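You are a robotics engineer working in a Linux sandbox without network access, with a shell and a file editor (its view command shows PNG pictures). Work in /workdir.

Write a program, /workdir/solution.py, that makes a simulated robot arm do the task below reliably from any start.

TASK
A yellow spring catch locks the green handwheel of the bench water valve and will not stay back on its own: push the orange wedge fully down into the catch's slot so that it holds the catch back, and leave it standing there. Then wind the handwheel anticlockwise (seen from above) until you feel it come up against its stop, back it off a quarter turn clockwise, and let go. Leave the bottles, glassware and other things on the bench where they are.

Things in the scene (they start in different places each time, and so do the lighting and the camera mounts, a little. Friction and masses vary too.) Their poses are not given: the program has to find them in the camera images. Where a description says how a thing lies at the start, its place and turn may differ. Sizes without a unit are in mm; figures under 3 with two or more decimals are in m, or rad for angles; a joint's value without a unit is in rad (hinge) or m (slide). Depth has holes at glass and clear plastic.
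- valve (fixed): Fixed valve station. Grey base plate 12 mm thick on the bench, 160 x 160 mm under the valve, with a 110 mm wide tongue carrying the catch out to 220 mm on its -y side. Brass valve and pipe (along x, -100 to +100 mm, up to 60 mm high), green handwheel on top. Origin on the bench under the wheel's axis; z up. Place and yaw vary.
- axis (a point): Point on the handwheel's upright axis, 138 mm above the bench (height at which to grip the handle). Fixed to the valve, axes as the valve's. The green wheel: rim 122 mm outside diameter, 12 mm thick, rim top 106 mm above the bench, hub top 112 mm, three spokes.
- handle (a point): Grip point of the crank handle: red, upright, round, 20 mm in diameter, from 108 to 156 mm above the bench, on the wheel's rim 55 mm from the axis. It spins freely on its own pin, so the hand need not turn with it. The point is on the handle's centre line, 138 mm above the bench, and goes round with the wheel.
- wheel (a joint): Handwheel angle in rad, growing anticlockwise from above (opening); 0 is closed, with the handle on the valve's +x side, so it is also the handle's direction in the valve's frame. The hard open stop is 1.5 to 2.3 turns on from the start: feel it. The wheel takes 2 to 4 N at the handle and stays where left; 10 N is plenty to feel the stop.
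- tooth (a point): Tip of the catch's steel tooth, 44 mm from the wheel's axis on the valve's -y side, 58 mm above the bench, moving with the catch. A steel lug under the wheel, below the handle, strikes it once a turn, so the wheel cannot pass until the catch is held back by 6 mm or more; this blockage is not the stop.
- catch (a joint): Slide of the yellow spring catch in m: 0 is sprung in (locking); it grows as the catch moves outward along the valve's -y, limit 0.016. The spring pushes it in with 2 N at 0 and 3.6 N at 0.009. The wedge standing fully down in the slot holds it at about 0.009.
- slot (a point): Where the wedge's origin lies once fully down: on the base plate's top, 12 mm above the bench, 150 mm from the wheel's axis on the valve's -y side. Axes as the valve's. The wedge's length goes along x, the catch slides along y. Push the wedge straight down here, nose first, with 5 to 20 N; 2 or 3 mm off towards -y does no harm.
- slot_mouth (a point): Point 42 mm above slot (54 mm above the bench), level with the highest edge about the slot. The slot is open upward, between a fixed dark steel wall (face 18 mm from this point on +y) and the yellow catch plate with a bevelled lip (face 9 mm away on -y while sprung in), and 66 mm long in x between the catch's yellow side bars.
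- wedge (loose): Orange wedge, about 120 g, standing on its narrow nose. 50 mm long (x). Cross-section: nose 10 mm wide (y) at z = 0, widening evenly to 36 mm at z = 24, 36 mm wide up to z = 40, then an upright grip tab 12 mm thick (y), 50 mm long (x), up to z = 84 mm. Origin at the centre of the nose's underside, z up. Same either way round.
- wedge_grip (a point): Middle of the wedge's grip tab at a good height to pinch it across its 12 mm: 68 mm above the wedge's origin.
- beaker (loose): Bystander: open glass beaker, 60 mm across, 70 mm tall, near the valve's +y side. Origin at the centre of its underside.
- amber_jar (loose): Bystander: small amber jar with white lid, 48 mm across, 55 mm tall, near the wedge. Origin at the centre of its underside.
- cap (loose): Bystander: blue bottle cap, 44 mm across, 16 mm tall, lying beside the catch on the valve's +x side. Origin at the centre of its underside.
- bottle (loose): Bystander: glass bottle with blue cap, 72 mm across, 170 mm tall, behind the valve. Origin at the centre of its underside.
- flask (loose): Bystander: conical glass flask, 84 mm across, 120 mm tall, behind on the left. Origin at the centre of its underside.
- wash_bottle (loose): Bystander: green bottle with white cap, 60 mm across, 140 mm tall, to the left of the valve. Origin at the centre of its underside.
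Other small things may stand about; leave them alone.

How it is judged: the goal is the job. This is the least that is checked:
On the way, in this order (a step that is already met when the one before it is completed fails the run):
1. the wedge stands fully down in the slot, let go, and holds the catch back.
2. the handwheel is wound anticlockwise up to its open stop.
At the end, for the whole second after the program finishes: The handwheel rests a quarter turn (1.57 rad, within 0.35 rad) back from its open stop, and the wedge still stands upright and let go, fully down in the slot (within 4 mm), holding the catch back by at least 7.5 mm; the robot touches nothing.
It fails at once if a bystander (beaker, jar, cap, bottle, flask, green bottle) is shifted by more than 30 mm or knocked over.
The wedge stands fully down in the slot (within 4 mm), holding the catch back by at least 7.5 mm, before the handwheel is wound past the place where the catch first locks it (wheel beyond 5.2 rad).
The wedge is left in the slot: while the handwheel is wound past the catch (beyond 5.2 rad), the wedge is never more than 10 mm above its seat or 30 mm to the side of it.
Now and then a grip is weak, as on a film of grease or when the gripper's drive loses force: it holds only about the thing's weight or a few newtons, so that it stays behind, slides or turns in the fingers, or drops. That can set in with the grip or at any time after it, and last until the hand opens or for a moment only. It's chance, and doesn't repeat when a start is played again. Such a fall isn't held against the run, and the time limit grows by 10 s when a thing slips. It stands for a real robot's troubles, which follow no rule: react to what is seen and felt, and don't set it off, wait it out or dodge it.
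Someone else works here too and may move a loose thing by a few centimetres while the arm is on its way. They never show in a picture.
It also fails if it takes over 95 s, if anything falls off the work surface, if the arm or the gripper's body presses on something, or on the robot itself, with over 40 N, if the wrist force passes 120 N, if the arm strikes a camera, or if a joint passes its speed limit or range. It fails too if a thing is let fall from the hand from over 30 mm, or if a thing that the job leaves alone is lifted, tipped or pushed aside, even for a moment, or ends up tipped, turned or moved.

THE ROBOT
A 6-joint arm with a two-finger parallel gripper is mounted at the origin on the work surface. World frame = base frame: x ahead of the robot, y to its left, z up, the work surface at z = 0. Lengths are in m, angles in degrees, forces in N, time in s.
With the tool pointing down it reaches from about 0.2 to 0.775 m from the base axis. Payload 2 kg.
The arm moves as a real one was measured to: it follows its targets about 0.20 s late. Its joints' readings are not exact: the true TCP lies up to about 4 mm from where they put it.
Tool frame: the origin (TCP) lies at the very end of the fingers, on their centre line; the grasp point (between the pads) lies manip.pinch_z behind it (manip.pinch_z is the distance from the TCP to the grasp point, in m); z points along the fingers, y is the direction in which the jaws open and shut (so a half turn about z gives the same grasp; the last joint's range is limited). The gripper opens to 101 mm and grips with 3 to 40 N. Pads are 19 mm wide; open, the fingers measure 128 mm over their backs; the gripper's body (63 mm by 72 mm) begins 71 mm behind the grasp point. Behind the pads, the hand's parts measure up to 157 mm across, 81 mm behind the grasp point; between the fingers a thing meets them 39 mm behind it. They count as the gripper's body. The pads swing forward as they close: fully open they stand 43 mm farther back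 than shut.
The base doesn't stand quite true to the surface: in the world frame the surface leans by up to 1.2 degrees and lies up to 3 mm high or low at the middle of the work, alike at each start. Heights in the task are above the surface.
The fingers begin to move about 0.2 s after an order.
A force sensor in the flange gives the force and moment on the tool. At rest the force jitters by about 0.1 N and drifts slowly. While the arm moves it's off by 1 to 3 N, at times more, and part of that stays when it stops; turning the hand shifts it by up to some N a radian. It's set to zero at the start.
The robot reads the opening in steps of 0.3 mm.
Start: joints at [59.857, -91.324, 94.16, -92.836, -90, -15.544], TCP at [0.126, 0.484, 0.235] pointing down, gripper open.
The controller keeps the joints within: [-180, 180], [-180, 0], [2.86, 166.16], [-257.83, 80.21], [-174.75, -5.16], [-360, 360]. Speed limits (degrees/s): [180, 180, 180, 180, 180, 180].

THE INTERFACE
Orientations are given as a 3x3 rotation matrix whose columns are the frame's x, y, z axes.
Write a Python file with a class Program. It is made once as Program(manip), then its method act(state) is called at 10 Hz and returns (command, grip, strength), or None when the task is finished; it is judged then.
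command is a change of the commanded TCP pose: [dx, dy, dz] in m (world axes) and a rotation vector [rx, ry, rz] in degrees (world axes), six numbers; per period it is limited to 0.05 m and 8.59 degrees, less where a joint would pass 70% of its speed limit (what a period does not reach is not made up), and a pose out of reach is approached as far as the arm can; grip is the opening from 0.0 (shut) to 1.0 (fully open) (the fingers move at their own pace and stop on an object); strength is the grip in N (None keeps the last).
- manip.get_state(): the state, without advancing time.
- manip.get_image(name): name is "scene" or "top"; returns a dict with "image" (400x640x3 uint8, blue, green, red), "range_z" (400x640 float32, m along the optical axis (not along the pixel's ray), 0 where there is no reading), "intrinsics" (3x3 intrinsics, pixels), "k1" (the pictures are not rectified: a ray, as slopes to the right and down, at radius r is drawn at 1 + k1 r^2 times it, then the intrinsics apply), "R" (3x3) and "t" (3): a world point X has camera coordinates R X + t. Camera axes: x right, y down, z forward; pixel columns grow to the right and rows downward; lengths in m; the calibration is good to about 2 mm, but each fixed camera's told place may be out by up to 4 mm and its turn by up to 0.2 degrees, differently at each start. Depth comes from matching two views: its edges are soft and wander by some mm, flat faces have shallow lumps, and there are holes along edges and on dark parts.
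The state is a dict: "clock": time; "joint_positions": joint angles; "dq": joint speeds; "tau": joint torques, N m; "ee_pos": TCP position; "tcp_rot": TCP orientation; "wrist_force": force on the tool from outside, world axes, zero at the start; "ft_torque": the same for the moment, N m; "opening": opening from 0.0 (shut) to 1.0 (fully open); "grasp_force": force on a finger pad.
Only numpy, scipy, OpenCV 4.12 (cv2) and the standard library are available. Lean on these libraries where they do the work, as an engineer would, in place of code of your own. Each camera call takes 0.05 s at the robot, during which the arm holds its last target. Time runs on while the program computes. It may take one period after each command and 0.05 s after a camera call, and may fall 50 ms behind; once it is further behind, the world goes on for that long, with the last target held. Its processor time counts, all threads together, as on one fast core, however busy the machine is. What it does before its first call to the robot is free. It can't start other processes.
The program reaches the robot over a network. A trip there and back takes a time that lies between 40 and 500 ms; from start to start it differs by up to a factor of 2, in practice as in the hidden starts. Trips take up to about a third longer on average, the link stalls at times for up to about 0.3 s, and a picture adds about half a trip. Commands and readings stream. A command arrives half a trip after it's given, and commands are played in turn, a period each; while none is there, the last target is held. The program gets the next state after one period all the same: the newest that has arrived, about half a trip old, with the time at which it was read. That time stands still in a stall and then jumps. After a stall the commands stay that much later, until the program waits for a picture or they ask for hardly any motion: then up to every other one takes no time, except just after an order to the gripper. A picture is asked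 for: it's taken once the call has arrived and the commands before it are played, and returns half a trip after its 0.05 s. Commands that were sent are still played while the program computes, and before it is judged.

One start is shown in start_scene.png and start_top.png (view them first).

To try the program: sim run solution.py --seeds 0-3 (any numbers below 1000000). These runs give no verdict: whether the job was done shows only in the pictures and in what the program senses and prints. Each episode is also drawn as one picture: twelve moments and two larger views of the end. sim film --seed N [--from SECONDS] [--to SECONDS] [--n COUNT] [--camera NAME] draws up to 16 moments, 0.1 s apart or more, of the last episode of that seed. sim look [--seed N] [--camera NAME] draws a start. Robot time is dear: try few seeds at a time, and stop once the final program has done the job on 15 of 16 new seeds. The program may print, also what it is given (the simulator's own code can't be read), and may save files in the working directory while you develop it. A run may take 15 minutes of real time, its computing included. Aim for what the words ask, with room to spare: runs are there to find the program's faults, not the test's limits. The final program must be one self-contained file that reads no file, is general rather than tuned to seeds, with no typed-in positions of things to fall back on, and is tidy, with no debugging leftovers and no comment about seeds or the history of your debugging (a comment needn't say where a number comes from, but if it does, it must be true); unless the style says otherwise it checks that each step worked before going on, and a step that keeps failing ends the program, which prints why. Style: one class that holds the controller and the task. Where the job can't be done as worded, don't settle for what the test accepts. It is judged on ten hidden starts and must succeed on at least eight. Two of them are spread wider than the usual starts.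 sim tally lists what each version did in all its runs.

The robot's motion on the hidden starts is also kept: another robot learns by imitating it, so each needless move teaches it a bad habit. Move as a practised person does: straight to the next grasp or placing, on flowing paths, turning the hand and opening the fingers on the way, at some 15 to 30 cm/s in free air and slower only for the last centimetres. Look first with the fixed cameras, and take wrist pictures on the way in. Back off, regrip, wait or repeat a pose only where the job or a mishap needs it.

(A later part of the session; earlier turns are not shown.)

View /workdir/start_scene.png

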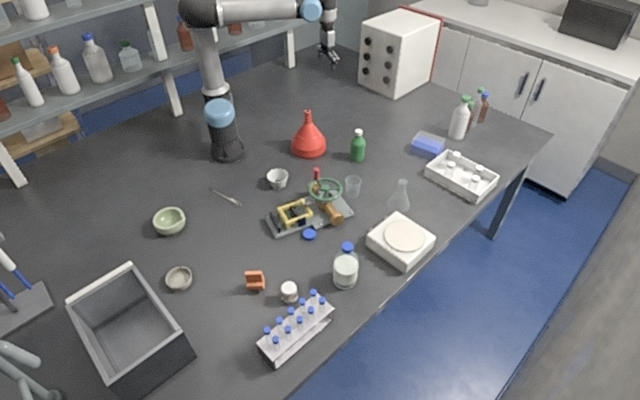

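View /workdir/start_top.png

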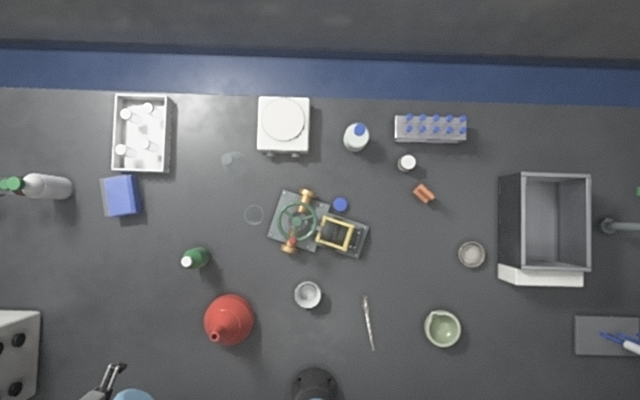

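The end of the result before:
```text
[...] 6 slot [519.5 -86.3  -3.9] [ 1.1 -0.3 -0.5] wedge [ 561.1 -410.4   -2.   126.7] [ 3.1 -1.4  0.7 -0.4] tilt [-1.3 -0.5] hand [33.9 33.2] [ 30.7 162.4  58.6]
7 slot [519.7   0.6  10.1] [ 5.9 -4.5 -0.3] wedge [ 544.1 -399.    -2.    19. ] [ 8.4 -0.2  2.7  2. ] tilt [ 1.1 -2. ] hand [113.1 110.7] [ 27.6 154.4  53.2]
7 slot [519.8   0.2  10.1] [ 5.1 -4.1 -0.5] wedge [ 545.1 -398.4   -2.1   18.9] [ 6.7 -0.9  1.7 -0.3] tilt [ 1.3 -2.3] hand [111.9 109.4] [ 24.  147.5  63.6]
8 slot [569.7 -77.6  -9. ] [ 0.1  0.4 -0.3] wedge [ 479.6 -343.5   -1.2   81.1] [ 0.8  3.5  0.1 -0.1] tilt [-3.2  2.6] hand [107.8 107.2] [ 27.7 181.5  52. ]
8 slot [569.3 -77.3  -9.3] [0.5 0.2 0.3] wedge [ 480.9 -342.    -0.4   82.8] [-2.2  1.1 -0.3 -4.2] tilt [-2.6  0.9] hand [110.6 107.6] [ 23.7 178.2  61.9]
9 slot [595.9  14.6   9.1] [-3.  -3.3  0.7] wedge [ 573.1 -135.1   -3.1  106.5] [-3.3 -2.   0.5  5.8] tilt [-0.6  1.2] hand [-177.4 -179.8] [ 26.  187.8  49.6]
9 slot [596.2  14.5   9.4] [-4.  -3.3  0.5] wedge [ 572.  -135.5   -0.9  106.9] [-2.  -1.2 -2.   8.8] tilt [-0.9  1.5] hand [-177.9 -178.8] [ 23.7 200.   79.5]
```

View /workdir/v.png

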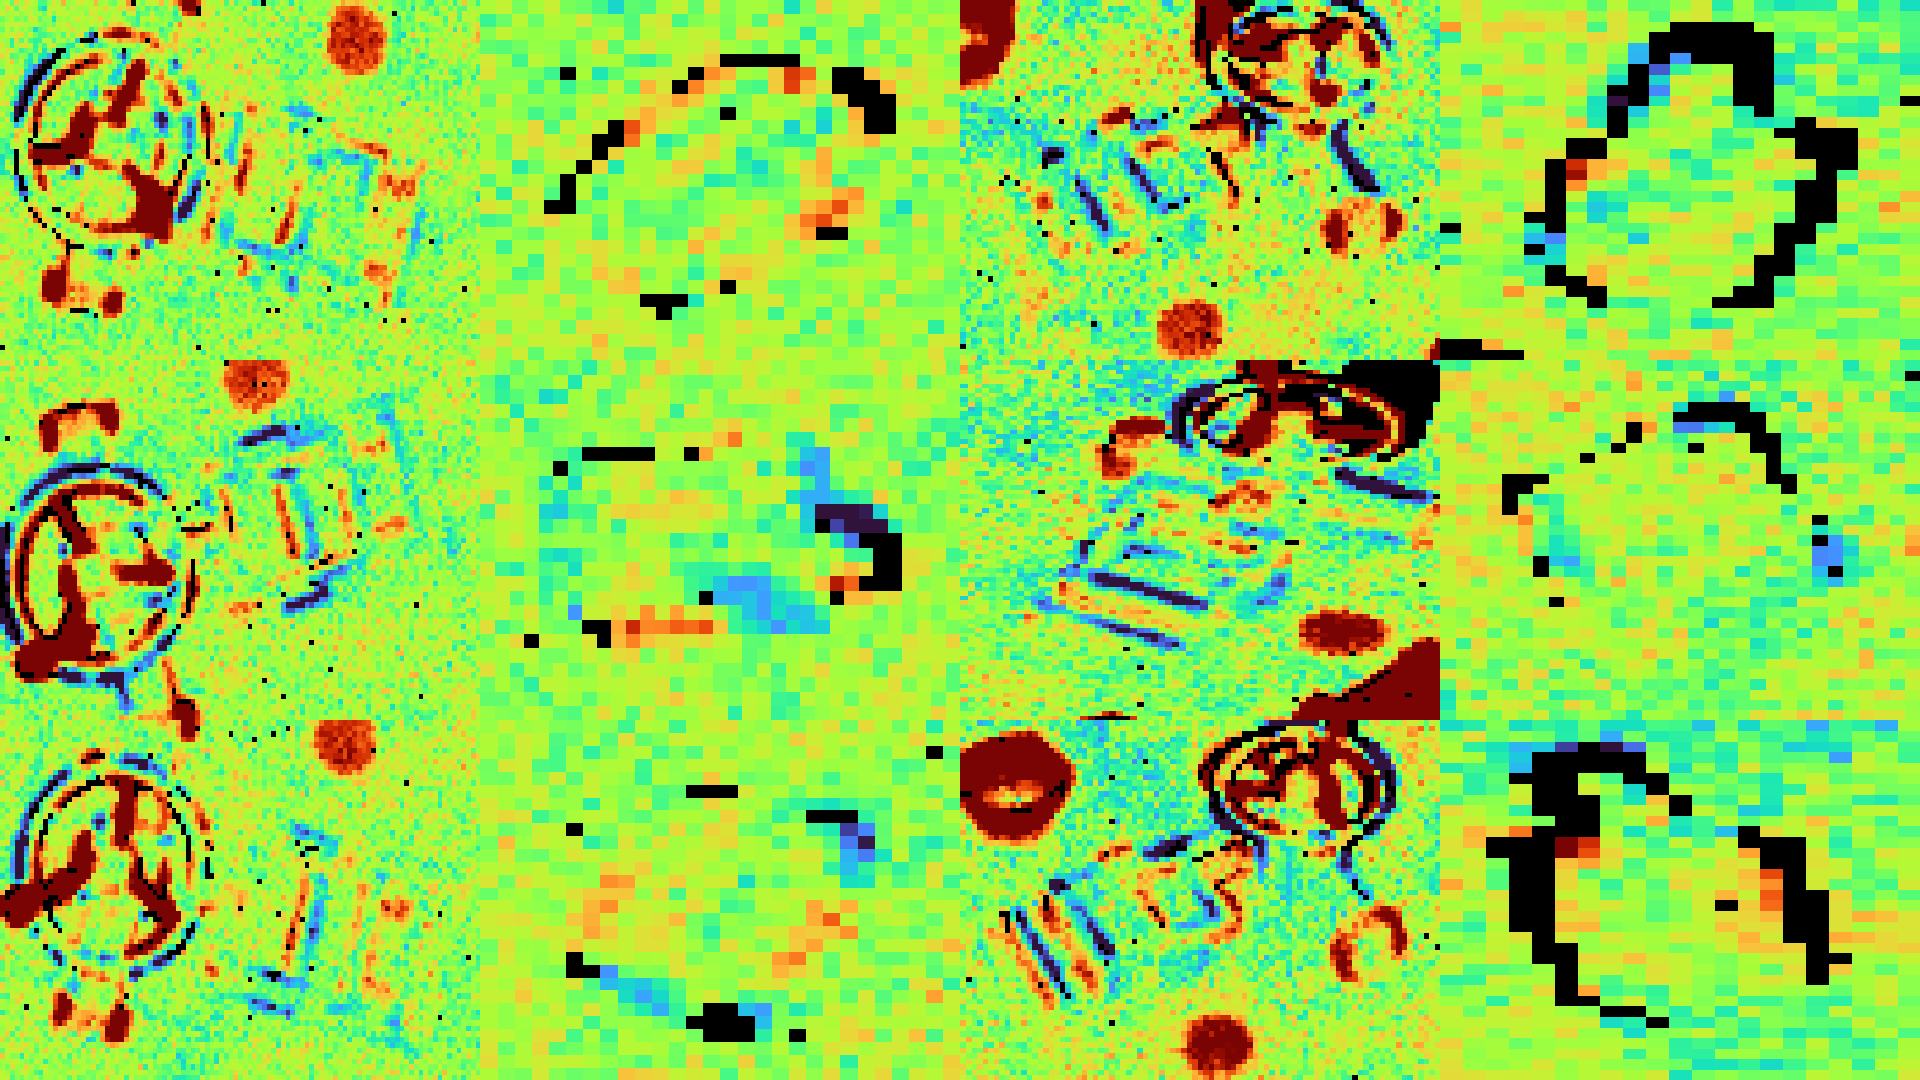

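```bash
cd /workdir; cat > ctl.py <<'E'
BLUR=1.6
class Program:
    def __init__(self, manip):
        self.manip = manip
        self.valve_solids = [self.convex(box) for box in VALVE_BOXES]
        self.wedge_solids = [self.convex(WEDGE_BODY, WEDGE_FLANKS), self.convex(WEDGE_TAB)]
        self.cameras = {}
        self.gap, self.strength = 0.101, 40.0
        self.task = self.job()
        shots = {name: manip.get_image(name) for name in ("top", "scene")}
        self.level_bench(shots)
        self.views = [self.develop(name, shot) for name, shot in shots.items()]
        self.valve_seen = self.find_valve(self.views)

    def act(self, state):
        self.tcp = self.tilt @ (state["ee_pos"] - self.origin)
        self.tcp_rot = self.tilt @ state["tcp_rot"]
        self.force = self.tilt @ state["wrist_force"]
        self.opening = state["opening"] * 0.101
        return next(self.task, None)

    def step(self, pos=None, rot=None):
        pos = self.pos if pos is None else pos
        rot = self.rot if rot is None else rot
        command = np.r_[self.tilt.T @ (pos - self.pos), np.degrees(self.tilt.T @ self.rotvec(rot @ self.rot.T))]
        self.pos, self.rot = pos, rot
        return command, self.gap / 0.101, self.strength

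    def wait(self, t):
        for _ in range(round(t/DT)): yield self.step()

    def glide(self, points, rot=None, speed=0.25, overlap=0.6):
        start, rot0 = self.pos, self.rot
        legs = np.diff([start, *points], axis=0)
        length = np.linalg.norm(legs, axis=1)
        spans = np.maximum(1.5*length/speed, np.sqrt(length*6/0.9))+1e-3
        begins = np.r_[0, np.cumsum(spans[:-1]-overlap*np.minimum(spans[:-1],spans[1:]))]
        total = (begins+spans).max()
        spin = self.rotvec(rot @ rot0.T) if rot is not None else 0*Z
        n = int(np.ceil(max(total, 1.5*np.linalg.norm(spin)/1.2)/DT))
        ease = lambda u: u*u*(3-2*u)
        for i in range(1, n+1):
            u = np.clip((i/n*total-begins)/spans, 0, 1)
            yield self.step(start+ease(u)@legs, self.turn(ease(i/n)*spin)@rot0)

    def hand(self, jaw):
        a = self.heading(self.rot[:,1]); a += self.wrap(self.heading(jaw)-a, np.pi)
        y = self.turn(a*Z)@X
        return np.c_[np.cross(y,-Z), y, -Z]

    def look(self, name="scene"):
        return self.develop(name, self.manip.get_image(name))

    def job(self):
        self.pos, self.rot = self.tcp, self.tcp_rot
        W=[]
        for v in self.views:
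            p=[self.wedge_patch(v)]
            w=self.fit_wedge(p,[self.turn(a*Z) for a in np.arange(12)*np.pi/12])
            W.append(self.refine(p,self.cast_wedge,w,[X,Y,Z],[.05*Z],WEDGE_MIDDLE,6))
        g=(W[0][0]+W[1][0])/2; g[2]=0.053
        self.gap=0.044
        self.mark('go')
        yield from self.glide([g*[1,1,0]+.235*Z, g+.065*Z], self.hand(W[0][1][:,1]), 0.3, 1.0)
        self.look(); self.mark('down')
        yield from self.glide([g], None, .12)
        self.gap=0; self.mark('close')
        yield from self.wait(1.2)
        T,S=self.valve_seen['top'],self.valve_seen['scene']
        axis=(T[0]+S[0])/2; R=T[1]; slot=axis+R@SLOT
        self.mark('carry')
        yield from self.glide([g+.085*Z, slot+.12*Z], self.hand(R[:,1]), .25,.4)
        yield from self.wait(.2)
        v=self.look();p=[self.wedge_patch(v)]
        w=self.refine(p,self.cast_wedge,self.fit_wedge(p,[R]),[X,Y,Z],[.05*R[:,1]],WEDGE_MIDDLE,6)
        err=R.T@(w[0]-S[0]-S[1]@SLOT); print('err',err, np.degrees(R.T@w[1][:,2]))
        aim=self.pos-R@(err+[0,.002,0])
        self.mark('insert')
        yield from self.glide([aim+.055*Z])
        f0=self.force
        while self.force[2]-f0[2]<8 and self.pos[2]>aim[2]-.012:
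            yield self.step(self.pos-Z*(.003 if self.pos[2]>aim[2]+.008 else .0008))
        self.mark('seated');print('seat',self.tcp-aim)
        yield from self.wait(.8)
        self.gap=.044; self.mark('open')
        yield from self.wait(.7)
        a=self.find_handle(self.views[0])
        c=axis+.123*Z; ring=lambda a,r=CRANK:c+r*np.array([np.cos(a),np.sin(a),0])
        self.gap=.05
        yield from self.glide([self.pos*[1,1,0]+.18*Z, ring(a)+.057*Z],None,.25,.4)
        v=self.look();p=[self.wedge_patch(v)]
        w=self.refine(p,self.cast_wedge,self.fit_wedge(p,[R]),[X,Y,Z],[.05*R[:,1]],WEDGE_MIDDLE,6)
        print('in slot',R.T@(w[0]-S[0]-S[1]@SLOT), np.degrees(R.T@w[1][:,2]))
        yield from self.glide([ring(a)],None,.12)
        self.gap=0; self.mark('grip')
        yield from self.wait(1.2)
        self.mark('wind');a0=a;r=CRANK;f0=0*Z;self.centre=c
        while a-a0<15:
            u=ring(a-.3)-c;u/=CRANK;t=np.cross(Z,u)
            if a-a0>8.5 and self.force@t<-9: break
            a+=.15 if a-a0<8.3 else .04
            c=c+u*np.clip(self.force@u,-15,15)*.00006
            yield self.step(ring(a))
        self.mark('stop');print('turns',(a-a0)/6.283,c-self.centre)
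        yield from self.wait(.8)
        for i in range(17):
            a-=.1; yield self.step(ring(a))
        self.gap=.05
        yield from self.wait(1)
        yield from self.glide([self.pos+.06*Z])

E
cat > harness.py <<'E'

import pickle as _p, os as _o, time as _t
_Base = Program
class _M:
    def __init__(s,m,log): s.m=m; s.log=log; s.pinch_z=m.pinch_z
    def get_state(s): return s.m.get_state()
    def get_image(s,n):
        r=s.m.get_image(n); s.log['shots'].append((n,len(s.log['rows']),r)); return r
class Program(_Base):
    def __init__(s,m):
        s.log={'shots':[],'rows':[],'marks':[]}
        s.file='/workdir/logs/l%03d.pkl'%len(_o.listdir('/workdir/logs')); print(s.file)
        np.set_printoptions(precision=4,suppress=True)
        super().__init__(_M(m,s.log))
    def mark(s,n): s.log['marks'].append((len(s.log['rows']),n))
    def phase(s):
        g=s.task;n=[]
        while g is not None and hasattr(g,'gi_code'): n.append(g.gi_code.co_name); g=g.gi_yieldfrom
        return '/'.join(n[1:])
    def act(s,st):
        r=None
        try:
            r=super().act(st)
            s.log['rows'].append(dict(st=st,pos=s.pos,tcp=s.tcp,force=s.force,gap=s.gap,phase=s.phase(),centre=getattr(s,'centre',None),extra=getattr(s,'extra',None)))
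            return r
        finally:
            if r is None:
                s.log['valve']=s.valve_seen; _p.dump(s.log,open(s.file,'wb'))
E
mkdir -p logs; cat head.py ctl.py perc.py harness.py > dev.py; sim run dev.py --seeds 0-0; ls pics
cat > show.py <<'E'
import pickle,sys,numpy as np
np.set_printoptions(precision=1,suppress=True,linewidth=200,formatter={'float':lambda x:'%6.1f'%x})
L=pickle.load(open('logs/l%03d.pkl'%int(sys.argv[1]),'rb'));A,R=L['valve']['top'];M=dict(L['marks']);S={i for _,i,_ in L['shots']}
t0,t1=map(float,sys.argv[2:4])
for i,r in enumerate(L['rows']):
    st=r['st']
    if not t0<=st['clock']<=t1: continue
    s='%5.2f'%st['clock']
    if r['centre'] is not None:
        d=r['tcp']-r['centre'];c=r['pos']-r['centre'];u=d*[1,1,0]/np.hypot(*d[:2]);t=np.cross([0,0,1],u)
        print(s,'ang',np.degrees([np.arctan2(c[1],c[0]),np.arctan2(d[1],d[0])]),'rad',np.array([np.hypot(*c[:2]),np.hypot(*d[:2]),d[2]])*1e3,'Frtz',np.array([r['force']@u,r['force']@t,r['force'][2]]),end=' ')
    else: print(s,(r['pos']-A)@R*1e3,(r['tcp']-A)@R*1e3,'F',r['force']@R,end=' ')
    print('g%3.0f o%5.1f f%4.1f'%(r['gap']*1e3,st['opening']*101,st['grasp_force']),M.get(i,''),'PIC' if i in S else '',r['phase'][-28:],r.get('extra') or '')
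E
python3 show.py 0 4 60
```

```text
seed 0: ran (28.34 s, 0.39 s of it while the program computed)
  peaks (forces smoothed over 0.04 s; joint_speed as a share of its limit): {'wrist_N': 28.41, 'joint_speed': 0.34}
  printed:
    /workdir/logs/l000.pkl
    err [ 0.0047 -0.0004  0.0661] [-3.3893 -0.     57.1954]
    seat [ 0.0004 -0.0008  0.0103]
    in slot [-0.0034 -0.0009  0.0035] [-0.4807 -0.     57.2938]
    turns 1.3560401082285536 [-0.0007 -0.009   0.    ]
seed 0 drawn, picture: /workdir/pics/film_11_0.png
1 run
film_11_0.png
 4.04 [  77.9 -262.9  233.1] [   7.8 -204.9  231.8] F [  -4.0   -1.7    0.6] g 44 o 44.0 f 0.0   glide 
 4.15 [  92.6 -274.8  229.9] [  28.2 -221.6  232.4] F [  -3.6   -2.1   -0.5] g 44 o 44.0 f 0.0   glide 
 4.26 [ 105.8 -285.5  219.7] [  47.6 -237.4  232.8] F [  -3.1   -2.8    0.5] g 44 o 44.0 f 0.0   glide 
 4.35 [ 117.6 -295.1  204.5] [  62.9 -250.0  233.0] F [  -3.6   -2.9   -1.1] g 44 o 44.0 f 0.0   glide 
 4.46 [ 127.9 -303.4  186.2] [  79.9 -263.9  231.3] F [  -3.3   -1.2   -0.0] g 44 o 44.0 f 0.0   glide 
 4.55 [ 136.5 -310.4  166.9] [  93.2 -274.7  226.0] F [  -3.6   -0.7   -0.3] g 44 o 44.0 f 0.0   glide 
 4.66 [ 143.4 -316.0  148.4] [ 107.3 -286.2  214.5] F [  -3.5   -2.7    0.2] g 44 o 44.0 f 0.0   glide 
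 4.74 [ 148.5 -320.1  132.8] [ 117.0 -294.1  202.2] F [  -3.7   -3.2    0.6] g 44 o 44.0 f 0.0   glide 
 4.85 [ 151.5 -322.6  122.0] [ 128.0 -303.1  183.6] F [  -3.7   -3.5   -0.4] g 44 o 44.0 f 0.0   glide 
 4.94 [ 152.6 -323.5  118.0] [ 135.8 -309.5  167.0] F [  -3.7   -2.1    0.7] g 44 o 44.0 f 0.0   glide 
 5.04 [ 152.6 -323.5  115.8] [ 142.5 -315.0  149.8] F [  -3.9   -3.2   -0.5] g 44 o 44.0 f 0.0 down PIC glide 
 5.32 [ 152.6 -323.5  109.8] [ 151.3 -322.5  121.9] F [  -4.0   -2.4   -1.4] g 44 o 44.0 f 0.0   glide 
 5.43 [ 152.6 -323.5  101.1] [ 152.2 -323.1  119.1] F [  -4.4   -2.6   -0.0] g 44 o 44.0 f 0.0   glide 
 5.53 [ 152.6 -323.5   90.9] [ 152.5 -323.4  117.1] F [  -4.1   -2.8    0.3] g 44 o 44.0 f 0.0   glide 
 5.63 [ 152.6 -323.5   80.1] [ 152.7 -323.5  113.2] F [  -5.2   -2.3    0.4] g 44 o 44.0 f 0.0   glide 
 5.73 [ 152.6 -323.5   69.9] [ 152.8 -323.5  106.9] F [  -3.4   -2.8    1.7] g 44 o 44.0 f 0.0   glide 
 5.83 [ 152.6 -323.5   61.2] [ 152.8 -323.4   99.1] F [  -4.1   -2.9    0.4] g 44 o 44.0 f 0.0   glide 
 5.93 [ 152.6 -323.5   55.2] [ 152.8 -323.5   88.5] F [  -3.6   -2.0    0.7] g 44 o 44.0 f 0.0   glide 
 6.03 [ 152.6 -323.5   53.0] [ 152.8 -323.5   78.4] F [  -4.2   -2.2    0.2] g 44 o 44.0 f 0.0   glide 
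 6.13 [ 152.6 -323.5   53.0] [ 152.7 -323.5   69.1] F [  -4.9   -3.1   -0.2] g  0 o 44.0 f 0.0 close  wait 
 6.22 [ 152.6 -323.5   53.0] [ 152.6 -323.5   62.1] F [  -4.5   -3.7   -0.3] g  0 o 44.0 f 0.0   wait 
 6.33 [ 152.6 -323.5   53.0] [ 152.6 -323.5   56.8] F [  -4.5   -2.6    0.2] g  0 o 44.0 f 0.0   wait 
 6.43 [ 152.6 -323.5   53.0] [ 152.5 -323.5   54.4] F [  -4.5   -2.6    0.1] g  0 o 43.7 f 0.0   wait 
 6.52 [ 152.6 -323.5   53.0] [ 152.6 -323.5   53.6] F [  -4.5   -2.8    0.1] g  0 o 33.6 f 0.0   wait 
 6.62 [ 152.6 -323.5   53.0] [ 152.6 -323.5   53.2] F [  -4.9   -2.5    0.5] g  0 o 19.8 f 0.1   wait 
 6.73 [ 152.6 -323.5   53.0] [ 152.8 -323.5   53.4] F [  -4.1   -2.6    3.2] g  0 o 11.1 f36.0   wait 
 6.83 [ 152.6 -323.5   53.0] [ 152.8 -323.6   53.4] F [  -4.9   -2.4    3.5] g  0 o 11.1 f36.2   wait 
 6.92 [ 152.6 -323.5   53.0] [ 152.8 -323.6   53.4] F [  -4.7   -2.2    3.3] g  0 o 11.1 f36.2   wait 
 7.03 [ 152.6 -323.5   53.0] [ 152.8 -323.6   53.4] F [  -4.5   -2.3    3.3] g  0 o 11.1 f36.2   wait 
 7.12 [ 152.6 -323.5   53.0] [ 152.8 -323.6   53.3] F [  -4.6   -2.7    3.4] g  0 o 11.1 f36.2   wait 
 7.22 [ 152.6 -323.5   53.0] [ 152.8 -323.6   53.3] F [  -4.7   -2.4    3.6] g  0 o 11.1 f36.2   wait 
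 7.33 [ 152.6 -323.5   56.9] [ 152.8 -323.6   53.3] F [  -4.5   -2.2    3.6] g  0 o 11.1 f36.2 carry  glide 
 7.43 [ 152.6 -323.5   67.0] [ 152.8 -323.5   53.4] F [  -4.6   -2.4    3.6] g  0 o 11.1 f36.2   glide 
 7.53 [ 152.6 -323.5   81.2] [ 152.7 -323.5   53.5] F [  -4.0   -2.1   -0.2] g  0 o 11.1 f35.7   glide 
 7.62 [ 152.6 -323.5   97.4] [ 152.4 -323.5   54.8] F [  -4.5   -2.0   -3.2] g  0 o 11.1 f35.5   glide 
 7.73 [ 152.3 -323.2  113.3] [ 152.4 -323.4   61.2] F [  -4.9   -1.7   -2.7] g  0 o 11.1 f35.5   glide 
 7.83 [ 148.8 -319.3  126.6] [ 152.5 -323.5   70.6] F [  -4.5   -2.2   -2.8] g  0 o 11.1 f35.5   glide 
 7.92 [ 141.5 -311.3  135.2] [ 152.6 -323.5   84.0] F [  -5.0   -1.8   -1.6] g  0 o 11.1 f35.4   glide 
 8.03 [ 131.2 -300.0  137.2] [ 152.5 -323.1  100.1] F [  -4.1   -3.7   -2.4] g  0 o 11.1 f35.4   glide 
 8.12 [ 118.4 -286.0  136.7] [ 150.8 -321.4  113.1] F [  -5.1   -3.5   -1.1] g  0 o 11.1 f35.4   glide 
 8.22 [ 103.8 -270.1  136.1] [ 146.9 -317.0  123.9] F [  -5.2   -3.5   -0.9] g  0 o 11.1 f35.4   glide 
 8.33 [  88.1 -252.8  135.5] [ 138.1 -307.3  132.2] F [  -3.5   -5.8   -0.3] g  0 o 11.1 f35.4   glide 
 8.43 [  71.8 -235.0  134.9] [ 128.6 -296.9  135.0] F [  -4.3   -4.8   -0.8] g  0 o 11.1 f35.4   glide 
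 8.53 [  55.7 -217.3  134.3] [ 116.1 -283.0  135.8] F [  -5.3   -3.5   -2.4] g  0 o 11.1 f35.4   glide 
 8.62 [  40.2 -200.4  133.7] [ 101.8 -267.2  135.8] F [  -4.3   -6.4   -2.7] g  0 o 11.1 f35.4   glide 
 8.72 [  26.2 -185.0  133.1] [  87.8 -251.7  135.5] F [  -4.2   -5.1   -0.3] g  0 o 11.1 f35.4   glide 
 8.82 [  14.2 -171.8  132.7] [  70.7 -232.9  135.0] F [  -5.0   -4.5   -3.7] g  0 o 11.1 f35.4   glide 
 8.93 [   4.8 -161.6  132.3] [  53.8 -214.2  134.4] F [  -7.2   -5.7   -1.3] g  0 o 11.1 f35.3   glide 
 9.03 [  -1.3 -154.9  132.1] [  40.2 -199.4  133.9] F [  -5.2   -5.8   -0.8] g  0 o 11.1 f35.3   glide 
 9.12 [  -3.5 -152.5  132.0] [  27.6 -185.9  133.3] F [  -5.7   -6.1   -0.9] g  0 o 11.1 f35.3   glide 
 9.22 [  -3.5 -152.5  132.0] [  15.2 -172.3  132.8] F [  -6.0   -5.8   -2.5] g  0 o 11.1 f35.3   wait 
 9.32 [  -3.5 -152.5  132.0] [   6.4 -162.9  132.4] F [  -5.0   -4.8   -1.8] g  0 o 11.1 f35.3   wait 
 9.43 [  -4.7 -152.9  129.1] [   0.9 -157.1  132.2] F [  -5.7   -5.6   -1.1] g  0 o 11.1 f35.3 insert PIC glide 
 9.76 [  -6.9 -153.7  123.8] [  -3.4 -152.7  131.9] F [  -4.8   -6.6   -1.6] g  0 o 11.1 f35.3   glide 
 9.86 [  -8.2 -154.1  120.9] [  -3.5 -152.6  131.7] F [  -5.1   -6.5   -1.5] g  0 o 11.1 f35.3   glide 
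 9.94 [  -8.2 -154.1  117.9] [  -4.0 -152.8  130.6] F [  -4.9   -6.0   -1.2] g  0 o 11.1 f35.3    
10.04 [  -8.2 -154.1  114.9] [  -5.3 -153.2  127.6] F [  -5.6   -5.3   -1.7] g  0 o 11.1 f35.3    
10.16 [  -8.2 -154.1  111.9] [  -7.0 -153.7  123.6] F [  -5.1   -4.9   -1.7] g  0 o 11.1 f35.3    
10.25 [  -8.2 -154.1  108.9] [  -7.7 -154.0  120.6] F [  -5.7   -5.8   -1.3] g  0 o 11.1 f35.3    
10.36 [  -8.2 -154.1  105.9] [  -8.0 -154.1  117.4] F [  -4.9   -6.4   -1.1] g  0 o 11.1 f35.3    
10.45 [  -8.2 -154.1  102.9] [  -8.2 -154.1  114.6] F [  -5.4   -5.0   -1.9] g  0 o 11.1 f35.3    
10.54 [  -8.2 -154.1   99.9] [  -8.2 -154.1  111.8] F [  -4.8   -5.7   -1.2] g  0 o 11.1 f35.3    
10.66 [  -8.2 -154.1   96.9] [  -8.2 -154.1  108.3] F [  -4.1   -6.2   -1.0] g  0 o 11.1 f35.3    
10.76 [  -8.2 -154.1   93.9] [  -8.3 -154.2  105.3] F [  -5.6   -6.3   -0.7] g  0 o 11.1 f35.3    
10.83 [  -8.2 -154.1   90.9] [  -8.3 -154.1  103.0] F [  -5.3   -6.0   -1.2] g  0 o 11.1 f35.3    
10.95 [  -8.2 -154.1   87.9] [  -8.2 -154.1   99.6] F [  -4.7   -5.7   -1.8] g  0 o 11.1 f35.3    
11.05 [  -8.2 -154.1   84.9] [  -8.2 -154.1   96.6] F [  -4.5   -5.4   -1.6] g  0 o 11.1 f35.3    
11.14 [  -8.2 -154.1   81.9] [  -8.3 -154.1   93.8] F [  -6.0   -6.2   -1.3] g  0 o 11.1 f35.3    
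11.26 [  -8.2 -154.1   78.9] [  -8.2 -154.1   90.3] F [  -5.6   -5.1   -0.0] g  0 o 11.1 f35.9    
11.34 [  -8.2 -154.1   75.9] [  -8.1 -153.9   88.0] F [  -5.7   -3.4    0.2] g  0 o 11.1 f36.0    
11.44 [  -8.2 -154.1   72.9] [  -8.1 -153.8   85.0] F [  -5.0   -3.6    0.2] g  0 o 11.1 f36.0    
11.56 [  -8.2 -154.1   72.1] [  -8.1 -153.8   81.6] F [  -5.4   -2.9    1.6] g  0 o 11.1 f36.0    
11.66 [  -8.2 -154.1   71.3] [  -8.0 -153.9   78.6] F [  -5.5   -6.6    5.9] g  0 o 11.1 f36.4    
11.76 [  -8.2 -154.1   71.3] [  -7.6 -154.8   76.2] F [  -7.6  -12.7   18.3] g  0 o 11.1 f38.5 seated  wait 
11.85 [  -8.2 -154.1   71.3] [  -7.8 -154.9   74.1] F [  -4.5  -11.4    1.7] g  0 o 11.1 f35.6   wait 
11.94 [  -8.2 -154.1   71.3] [  -7.9 -154.9   72.7] F [  -4.3  -10.6    1.7] g  0 o 11.1 f35.7   wait 
12.05 [  -8.2 -154.1   71.3] [  -8.0 -154.9   71.9] F [  -5.0  -11.2    1.7] g  0 o 11.1 f35.7   wait 
12.14 [  -8.2 -154.1   71.3] [  -7.9 -154.9   71.7] F [  -4.7  -11.2    1.7] g  0 o 11.1 f35.7   wait 
12.25 [  -8.2 -154.1   71.3] [  -8.0 -154.9   71.5] F [  -4.8  -11.0    1.8] g  0 o 11.1 f35.7   wait 
12.36 [  -8.2 -154.1   71.3] [  -8.0 -154.9   71.5] F [  -4.9  -11.2    1.9] g  0 o 11.1 f35.8   wait 
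12.46 [  -8.2 -154.1   71.3] [  -8.0 -154.9   71.5] F [  -5.3  -11.1    2.1] g  0 o 11.1 f35.8   wait 
12.56 [  -8.2 -154.1   71.3] [  -8.0 -154.9   71.5] F [  -5.1  -11.2    2.1] g 44 o 11.1 f35.8 open  wait 
12.66 [  -8.2 -154.1   71.3] [  -8.0 -154.9   71.5] F [  -4.8  -10.9    2.5] g 44 o 11.1 f35.8   wait 
12.76 [  -8.2 -154.1   71.3] [  -8.0 -154.9   71.5] F [  -5.0  -11.2    2.3] g 44 o 11.1 f35.8   wait 
12.85 [  -8.2 -154.1   71.3] [  -8.0 -154.9   71.5] F [  -5.1  -11.2    2.2] g 44 o 11.1 f35.8   wait 
12.95 [  -8.2 -154.1   71.3] [  -8.1 -154.2   71.4] F [  -5.0   -6.0    0.1] g 44 o 22.2 f 0.0   wait 
13.05 [  -8.2 -154.1   71.3] [  -8.1 -154.1   71.4] F [  -4.8   -6.0    0.2] g 44 o 35.0 f 0.0   wait 
13.16 [  -8.2 -154.1   71.3] [  -8.1 -154.1   71.4] F [  -4.8   -6.1    0.1] g 44 o 44.0 f 0.0   wait 
13.26 [  -8.2 -154.1   75.3] [  -8.2 -154.2   71.3] F [  -4.6   -6.0    0.1] g 50 o 44.0 f 0.0   glide 
13.34 [  -8.2 -154.1   85.7] [  -8.1 -154.1   71.4] F [  -4.9   -5.8    0.1] g 50 o 44.0 f 0.0   glide 
13.45 [  -8.2 -154.1  100.8] [  -8.2 -154.1   71.5] F [  -5.2   -5.7    0.2] g 50 o 44.0 f 0.0   glide 
13.53 [  -8.2 -154.1  118.6] [  -8.2 -154.2   72.9] F [  -5.4   -5.0   -1.0] g 50 o 44.0 f 0.0   glide 
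13.66 [  -8.2 -154.1  137.1] [  -8.2 -154.2   80.1] F [  -5.1   -6.1   -1.0] g 50 o 49.9 f 0.0   glide 
13.76 [  -8.6 -152.1  154.4] [  -8.1 -154.2   91.0] F [  -5.1   -5.7   -1.0] g 50 o 49.9 f 0.0   glide 
13.85 [ -10.6 -143.4  168.6] [  -7.9 -154.2  104.3] F [  -5.9   -5.6    0.3] g 50 o 49.9 f 0.0   glide 
13.94 [ -13.8 -129.8  177.7] [  -7.7 -154.1  119.6] F [  -6.6   -6.1   -0.6] g 50 o 49.9 f 0.0   glide 
14.06 [ -17.7 -113.1  180.0] [  -7.9 -152.6  139.6] F [  -5.7   -4.9    0.2] g 50 o 49.9 f 0.0   glide 
14.16 [ -21.9  -95.1  180.0] [  -9.0 -147.7  155.2] F [  -5.3   -5.5    0.3] g 50 o 49.9 f 0.0   glide 
14.26 [ -25.9  -77.9  180.0] [ -11.2 -138.2  167.4] F [  -4.9   -6.6   -0.4] g 50 o 49.9 f 0.0   glide 
14.35 [ -29.3  -63.2  180.0] [ -14.1 -126.0  174.2] F [  -4.6   -5.8    0.2] g 50 o 49.9 f 0.0   glide 
14.46 [ -31.7  -53.0  180.0] [ -18.2 -108.9  177.9] F [  -4.9   -6.4   -0.3] g 50 o 49.9 f 0.0   glide 
14.54 [ -32.6  -49.2  180.0] [ -21.4  -95.0  179.1] F [  -5.2   -6.2   -0.4] g 50 o 49.9 f 0.0   glide 
14.65 [ -32.6  -49.2  177.6] [ -25.5  -77.8  179.7] F [  -5.2   -5.9   -0.1] g 50 o 49.9 f 0.0  PIC glide 
14.94 [ -32.6  -49.2  171.1] [ -31.8  -52.2  180.0] F [  -5.2   -6.0   -0.3] g 50 o 49.9 f 0.0   glide 
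15.05 [ -32.6  -49.2  162.0] [ -32.3  -50.2  179.7] F [  -5.2   -6.2    0.6] g 50 o 49.9 f 0.0   glide 
15.12 [ -32.6  -49.2  151.5] [ -32.4  -49.7  178.8] F [  -5.8   -5.9    0.6] g 50 o 49.9 f 0.0   glide 
15.25 [ -32.6  -49.2  141.0] [ -32.4  -49.3  174.1] F [  -5.0   -5.4    0.6] g 50 o 49.9 f 0.0   glide 
15.34 [ -32.6  -49.2  131.9] [ -32.4  -49.2  167.9] F [  -5.6   -6.0   -0.4] g 50 o 49.9 f 0.0   glide 
15.45 [ -32.6  -49.2  125.4] [ -32.4  -49.2  158.4] F [  -4.9   -4.8    0.8] g 50 o 49.9 f 0.0   glide 
15.54 [ -32.6  -49.2  123.0] [ -32.4  -49.2  149.4] F [  -5.2   -6.5    0.0] g 50 o 49.9 f 0.0   glide 
15.64 [ -32.6  -49.2  123.0] [ -32.4  -49.2  140.0] F [  -3.6   -5.6   -0.4] g  0 o 49.9 f 0.0 grip  wait 
15.74 [ -32.6  -49.2  123.0] [ -32.5  -49.2  132.1] F [  -4.2   -5.4    0.3] g  0 o 49.9 f 0.0   wait 
15.84 [ -32.6  -49.2  123.0] [ -32.6  -49.2  127.0] F [  -5.5   -5.5   -0.2] g  0 o 49.9 f 0.0   wait 
15.94 [ -32.6  -49.2  123.0] [ -32.6  -49.2  124.5] F [  -5.3   -4.9   -0.2] g  0 o 49.6 f 0.0   wait 
16.05 [ -32.6  -49.2  123.0] [ -32.6  -49.2  123.5] F [  -5.4   -5.5   -0.0] g  0 o 36.4 f 0.0   wait 
16.14 [ -32.6  -49.2  123.0] [ -32.6  -49.2  123.2] F [  -5.2   -5.2    0.1] g  0 o 25.0 f 0.0   wait 
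16.25 [ -32.6  -49.2  123.0] [ -32.4  -49.7  123.6] F [  -9.7  -11.2   10.8] g  0 o 18.4 f33.6   wait 
16.34 [ -32.6  -49.2  123.0] [ -32.4  -49.7  123.6] F [  -9.8  -11.3   11.1] g  0 o 18.4 f33.6   wait 
16.40 [ -32.6  -49.2  123.0] [ -32.4  -49.7  123.6] F [ -10.1  -11.3   11.3] g  0 o 18.4 f33.6   wait 
16.54 [ -32.6  -49.2  123.0] [ -32.4  -49.7  123.6] F [ -10.0  -11.4   11.4] g  0 o 18.4 f33.6   wait 
16.65 [ -32.6  -49.2  123.0] [ -32.4  -49.7  123.6] F [ -10.0  -11.2   11.5] g  0 o 18.4 f33.6   wait 
16.73 [ -32.6  -49.2  123.0] [ -32.4  -49.7  123.6] F [  -9.9  -11.1   11.3] g  0 o 18.4 f33.6   wait 
16.85 ang [-130.2 -137.9] rad [  55.8   55.4    0.6] Frtz [  14.7   -2.9   11.5] g  0 o 18.4 f33.6 wind   
16.94 ang [-122.1 -137.9] rad [  56.6   55.4    0.6] Frtz [  15.0   -2.8   11.4] g  0 o 18.4 f33.6    
17.05 ang [-114.1 -137.4] rad [  57.2   55.5    0.6] Frtz [  15.5   -5.1   13.0] g  0 o 18.4 f33.7    
17.15 ang [-106.2 -133.4] rad [  57.8   55.7    0.6] Frtz [  17.5   -6.7   13.3] g  0 o 18.4 f33.7    
17.24 ang [ -98.3 -127.5] rad [  58.3   56.3    0.5] Frtz [  18.8   -6.6   12.6] g  0 o 18.4 f33.8    
17.35 ang [ -90.5 -119.4] rad [  58.7   57.1    0.6] Frtz [  18.8   -7.6   11.4] g  0 o 18.4 f33.9    
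17.44 ang [ -82.8 -112.3] rad [  58.9   57.7    0.6] Frtz [  18.9   -8.6   10.2] g  0 o 18.4 f33.8    
17.54 ang [ -75.0 -104.4] rad [  59.1   58.4    0.7] Frtz [  16.4   -9.3    9.4] g  0 o 18.4 f33.7    
17.63 ang [ -67.3  -97.3] rad [  59.0   58.9    0.7] Frtz [  15.2   -9.8    8.7] g  0 o 18.4 f33.7    
17.75 ang [ -59.5  -88.3] rad [  58.7   59.5    0.8] Frtz [  14.3  -10.7    8.7] g  0 o 18.4 f33.8    
17.85 ang [ -51.6  -80.8] rad [  58.3   59.8    0.9] Frtz [  12.7  -10.0    7.6] g  0 o 18.4 f33.8    
17.93 ang [ -43.7  -74.6] rad [  57.7   60.0    0.9] Frtz [  12.7  -10.4    8.5] g  0 o 18.4 f33.9    
18.04 ang [ -35.7  -66.5] rad [  57.0   60.1    1.0] Frtz [  13.2  -10.3    7.2] g  0 o 18.4 f34.0    
18.15 ang [ -27.6  -58.3] rad [  56.3   60.1    1.1] Frtz [  13.9  -11.0    5.2] g  0 o 18.4 f34.1    
18.24 ang [ -19.4  -51.3] rad [  55.6   59.9    1.1] Frtz [  15.2  -11.9    3.7] g  0 o 18.4 f34.3    
18.35 ang [ -11.1  -42.9] rad [  54.9   59.6    1.1] Frtz [  17.2   -9.9    2.9] g  0 o 18.4 f34.5    
18.38 ang [  -2.8  -41.0] rad [  54.2   59.5    1.1] Frtz [  17.3   -9.1    3.3] g  0 o 18.4 f34.5    
18.55 ang [   5.7  -27.6] rad [  53.5   58.8    1.3] Frtz [  18.7   -7.3    0.6] g  0 o 18.4 f34.8    
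18.65 ang [  14.2  -22.2] rad [  52.9   58.5    1.3] Frtz [  18.2   -7.2   -0.8] g  0 o 18.4 f34.8    
18.73 ang [  22.9  -17.2] rad [  52.2   58.1    1.4] Frtz [  19.4   -6.8   -1.2] g  0 o 18.4 f34.9    
18.84 ang [  31.7   -9.3] rad [  51.6   57.3    1.4] Frtz [  20.7   -5.3   -3.1] g  0 o 18.4 f35.1    
18.93 ang [  40.5   -1.9] rad [  51.0   56.7    1.4] Frtz [  22.2   -4.2   -3.9] g  0 o 18.4 f35.2    
19.04 ang [  49.5    7.3] rad [  50.4   55.8    1.4] Frtz [  21.1   -3.9   -3.1] g  0 o 18.4 f35.3    
19.14 ang [  58.6   16.0] rad [  49.9   55.0    1.4] Frtz [  19.0   -2.4   -2.2] g  0 o 18.4 f35.5    
19.24 ang [  67.8   24.8] rad [  49.5   54.2    1.3] Frtz [  16.4   -0.3   -0.5] g  0 o 18.4 f35.7    
19.35 ang [  77.1   34.5] rad [  49.0   53.3    1.2] Frtz [  13.5   -0.5   -0.9] g  0 o 18.4 f35.9    
19.45 ang [  86.5   43.4] rad [  48.6   52.4    1.2] Frtz [  11.7    1.4    2.3] g  0 o 18.4 f36.1    
19.55 ang [  96.1   52.3] rad [  48.1   51.7    1.1] Frtz [   9.4    1.4    2.9] g  0 o 18.4 f36.2    
19.64 ang [ 105.7   60.6] rad [  47.8   51.0    1.0] Frtz [   8.3    2.8    4.5] g  0 o 18.4 f36.3    
19.74 ang [ 115.4   69.7] rad [  47.6   50.3    1.0] Frtz [   6.6    3.5    5.0] g  0 o 18.4 f36.4    
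19.82 ang [ 125.2   77.3] rad [  47.5   49.8    0.9] Frtz [   6.2    3.9    4.8] g  0 o 18.4 f36.4    
19.94 ang [ 134.9   88.2] rad [  47.6   49.2    0.9] Frtz [   7.3    4.6    5.8] g  0 o 18.4 f36.5    
20.04 ang [ 144.6   97.6] rad [  48.0   48.6    0.9] Frtz [   8.7    5.1    6.6] g  0 o 18.4 f36.5    
20.14 ang [ 154.1  107.2] rad [  48.6   48.3    0.8] Frtz [   9.4    4.8    7.0] g  0 o 18.4 f36.6    
20.25 ang [ 163.4  117.7] rad [  49.4   48.2    0.7] Frtz [  12.3    4.9    7.9] g  0 o 18.4 f36.7    
20.34 ang [ 172.5  126.6] rad [  50.4   48.1    0.7] Frtz [  13.6    4.8    9.2] g  0 o 18.4 f36.8    
20.43 ang [-178.6  135.4] rad [  51.4   48.3    0.6] Frtz [  15.6    3.7   10.5] g  0 o 18.4 f36.9    
20.53 ang [-169.9  145.0] rad [  52.5   48.6    0.6] Frtz [  17.2    3.6   12.1] g  0 o 18.4 f37.0    
20.65 ang [-161.4  156.1] rad [  53.6   49.2    0.6] Frtz [  18.1    2.5   12.7] g  0 o 18.4 f37.1    
20.74 ang [-153.1  164.7] rad [  54.6   49.8    0.5] Frtz [  19.9    1.9   13.1] g  0 o 18.4 f37.2    
20.83 ang [-144.9  173.2] rad [  55.7   50.5    0.5] Frtz [  19.0    1.0   14.4] g  0 o 18.4 f37.3    
20.94 ang [-136.8 -177.0] rad [  56.6   51.4    0.5] Frtz [  18.7    0.2   13.1] g  0 o 18.4 f37.3    
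21.03 ang [-128.8 -168.9] rad [  57.5   52.2    0.5] Frtz [  17.2   -1.6   13.2] g  0 o 18.4 f37.3    
21.14 ang [-121.0 -159.5] rad [  58.2   53.2    0.6] Frtz [  15.2   -3.1   12.8] g  0 o 18.4 f37.2    
21.25 ang [-113.2 -150.3] rad [  58.8   54.2    0.6] Frtz [  13.3   -3.0   11.9] g  0 o 18.4 f37.1    
21.35 ang [-105.4 -142.0] rad [  59.1   55.1    0.6] Frtz [  12.8   -4.1   11.5] g  0 o 18.4 f37.0    
21.44 ang [ -97.6 -134.6] rad [  59.3   56.0    0.6] Frtz [  11.5   -6.1    9.8] g  0 o 18.4 f36.9    
21.54 ang [ -89.8 -126.6] rad [  59.3   56.8    0.6] Frtz [  10.8   -6.8    9.8] g  0 o 18.4 f36.9    
21.64 ang [ -81.9 -118.7] rad [  59.1   57.6    0.6] Frtz [   9.5   -7.5    9.0] g  0 o 18.4 f36.9    
21.75 ang [ -74.0 -110.2] rad [  58.7   58.3    0.7] Frtz [   9.0   -8.4    9.6] g  0 o 18.4 f36.9    
21.85 ang [ -66.1 -102.4] rad [  58.4   58.9    0.7] Frtz [  11.2   -7.8   10.7] g  0 o 18.4 f37.0    
21.93 ang [ -58.2  -96.0] rad [  57.9   59.2    0.7] Frtz [  11.8   -9.4   11.0] g  0 o 18.4 f37.0    
22.04 ang [ -50.2  -87.5] rad [  57.4   59.6    0.8] Frtz [  12.8  -10.3    9.6] g  0 o 18.4 f36.9    
22.13 ang [ -42.1  -80.4] rad [  56.9   59.8    0.9] Frtz [  14.4  -10.5    8.1] g  0 o 18.4 f36.9    
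22.15 ang [ -34.0  -79.1] rad [  56.2   59.8    0.9] Frtz [  14.1  -10.5    7.6] g  0 o 18.4 f36.9    
22.15 ang [ -25.6  -79.1] rad [  55.3   59.8    0.9] Frtz [  14.1  -10.5    7.6] g  0 o 18.4 f36.9    
22.43 ang [ -23.5  -57.6] rad [  55.6   59.9    1.1] Frtz [  16.4   -9.1    5.2] g  0 o 18.4 f36.5    
22.55 ang [ -21.4  -51.1] rad [  56.0   59.8    1.1] Frtz [  17.6  -10.7    3.2] g  0 o 18.4 f36.4    
22.64 ang [ -19.3  -45.1] rad [  56.6   59.6    1.2] Frtz [  18.8  -10.9    2.1] g  0 o 18.4 f36.2    
22.74 ang [ -19.3  -37.8] rad [  56.6   59.2    1.2] Frtz [  21.7   -9.2    0.7] g  0 o 18.4 f35.9 stop  wait 
22.84 ang [ -19.3  -31.1] rad [  56.6   58.9    1.3] Frtz [  21.8   -7.1   -0.4] g  0 o 18.4 f35.8   wait 
22.94 ang [ -19.3  -26.6] rad [  56.6   58.8    1.4] Frtz [  18.4   -7.1    0.8] g  0 o 18.4 f35.9   wait 
23.02 ang [ -19.3  -23.9] rad [  56.6   58.7    1.3] Frtz [  15.4   -7.7    1.7] g  0 o 18.4 f36.0   wait 
23.15 ang [ -19.3  -21.2] rad [  56.6   58.8    1.2] Frtz [  11.9   -6.9    3.0] g  0 o 18.4 f36.2   wait 
23.25 ang [ -19.3  -20.2] rad [  56.6   58.8    1.3] Frtz [  10.5   -6.9    3.8] g  0 o 18.4 f36.3   wait 
23.34 ang [ -19.3  -19.9] rad [  56.6   58.8    1.3] Frtz [  10.2   -6.8    3.6] g  0 o 18.4 f36.3   wait 
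23.44 ang [ -19.3  -19.8] rad [  56.6   58.8    1.3] Frtz [   9.6   -6.6    3.7] g  0 o 18.4 f36.3   wait 
23.54 ang [ -24.8  -19.7] rad [  57.5   58.8    1.3] Frtz [   9.6   -6.7    4.1] g  0 o 18.4 f36.3    
23.63 ang [ -30.2  -19.7] rad [  58.3   58.8    1.3] Frtz [   9.8   -7.0    3.9] g  0 o 18.4 f36.3    
23.74 ang [ -35.5  -19.7] rad [  59.1   58.8    1.3] Frtz [   9.8   -6.8    3.8] g  0 o 18.4 f36.3    
23.81 ang [ -40.7  -20.0] rad [  59.8   58.9    1.3] Frtz [  10.0   -2.8    3.1] g  0 o 18.4 f36.2    
23.93 ang [ -45.9  -23.2] rad [  60.5   59.2    1.3] Frtz [   9.5   -2.2    3.5] g  0 o 18.4 f36.3    
24.05 ang [ -51.1  -28.5] rad [  61.2   59.6    1.2] Frtz [   6.3   -2.8    4.0] g  0 o 18.4 f36.4    
24.06 ang [ -56.2  -28.9] rad [  61.8   59.6    1.2] Frtz [   6.3   -3.3    3.9] g  0 o 18.4 f36.4    
24.06 ang [ -61.2  -28.9] rad [  62.3   59.6    1.2] Frtz [   6.3   -3.3    3.9] g  0 o 18.4 f36.4    
24.35 ang [ -66.2  -42.4] rad [  62.8   60.7    1.1] Frtz [  -0.1   -5.3    9.0] g  0 o 18.4 f36.8    
24.43 ang [ -71.2  -44.2] rad [  63.2   60.8    1.1] Frtz [  -1.1   -5.2   10.0] g  0 o 18.4 f37.0    
24.50 ang [ -76.2  -45.9] rad [  63.5   60.9    1.0] Frtz [  -2.4   -5.4    9.6] g  0 o 18.4 f37.0    
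24.64 ang [ -81.1  -51.4] rad [  63.8   61.2    1.0] Frtz [  -4.7   -4.9   10.2] g  0 o 18.4 f37.1    
24.74 ang [ -86.1  -56.1] rad [  63.9   61.3    1.0] Frtz [  -5.8   -6.3   10.2] g  0 o 18.4 f37.1    
24.84 ang [ -91.0  -61.0] rad [  64.0   61.4    0.9] Frtz [  -6.6   -4.2   10.1] g  0 o 18.4 f37.1    
24.94 ang [ -95.9  -65.9] rad [  64.0   61.5    0.9] Frtz [  -8.9   -4.5    9.8] g  0 o 18.4 f37.1    
25.04 ang [-100.8  -70.9] rad [  64.0   61.5    0.9] Frtz [  -9.5   -4.8    9.3] g  0 o 18.4 f37.1    
25.15 ang [-105.8  -76.3] rad [  63.9   61.5    0.8] Frtz [ -11.2   -4.5    9.2] g  0 o 18.4 f37.1    
25.24 ang [-105.8  -80.9] rad [  63.9   61.4    0.9] Frtz [ -11.4   -3.9    9.1] g 50 o 18.4 f37.1   wait 
25.34 ang [-105.8  -85.9] rad [  63.9   61.3    0.8] Frtz [ -14.1   -4.2    7.5] g 50 o 18.4 f37.0   wait 
25.45 ang [-105.8  -91.2] rad [  63.9   61.1    0.8] Frtz [ -15.4   -2.9    6.2] g 50 o 18.4 f36.9   wait 
25.54 ang [-105.8  -95.9] rad [  63.9   60.9    0.8] Frtz [ -16.2   -2.2    5.0] g 50 o 18.4 f36.8   wait 
25.63 ang [-105.8 -100.3] rad [  63.9   60.6    0.7] Frtz [ -17.7   -2.3    3.6] g 50 o 18.4 f36.8   wait 
25.75 ang [-105.8 -103.6] rad [  63.9   60.4    0.8] Frtz [ -19.4   -1.4   -1.6] g 50 o 19.1 f20.1   wait 
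25.78 ang [-105.8 -104.4] rad [  63.9   61.1    0.5] Frtz [  -6.9   -4.5   -3.9] g 50 o 22.5 f 6.0   wait 
25.78 ang [-105.8 -104.4] rad [  63.9   61.1    0.5] Frtz [  -6.9   -4.5   -3.9] g 50 o 22.5 f 6.0   wait 
26.04 ang [-105.8 -105.7] rad [  63.9   63.8    0.0] Frtz [   5.5   -5.1    0.5] g 50 o 49.9 f 0.0   wait 
26.15 ang [-105.8 -105.8] rad [  63.9   63.9   -0.0] Frtz [   5.6   -5.0    0.3] g 50 o 49.9 f 0.0   wait 
26.25 ang [-105.8 -105.8] rad [  63.9   63.8    0.0] Frtz [   5.3   -4.9    0.3] g 50 o 49.9 f 0.0   glide 
26.34 ang [-105.8 -105.8] rad [  63.9   63.9   -0.0] Frtz [   5.6   -5.0    0.1] g 50 o 49.9 f 0.0   glide 
26.43 ang [-105.8 -105.8] rad [  63.9   63.8    0.1] Frtz [   5.7   -5.0   -0.0] g 50 o 49.9 f 0.0   glide 
26.55 ang [-105.8 -105.8] rad [  63.9   63.9    2.0] Frtz [   5.6   -5.1   -1.0] g 50 o 49.9 f 0.0   glide 
26.63 ang [-105.8 -105.8] rad [  63.9   63.9    6.1] Frtz [   5.2   -5.7   -1.0] g 50 o 49.9 f 0.0   glide 
26.74 ang [-105.8 -105.7] rad [  63.9   63.9   15.0] Frtz [   6.2   -5.4   -0.8] g 50 o 49.9 f 0.0   glide 
26.85 ang [-105.8 -105.7] rad [  63.9   63.8   26.7] Frtz [   6.2   -7.1   -0.8] g 50 o 49.9 f 0.0   glide 
26.92 ang [-105.8 -105.6] rad [  63.9   63.8   34.4] Frtz [   5.1   -5.4   -0.7] g 50 o 49.9 f 0.0
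```

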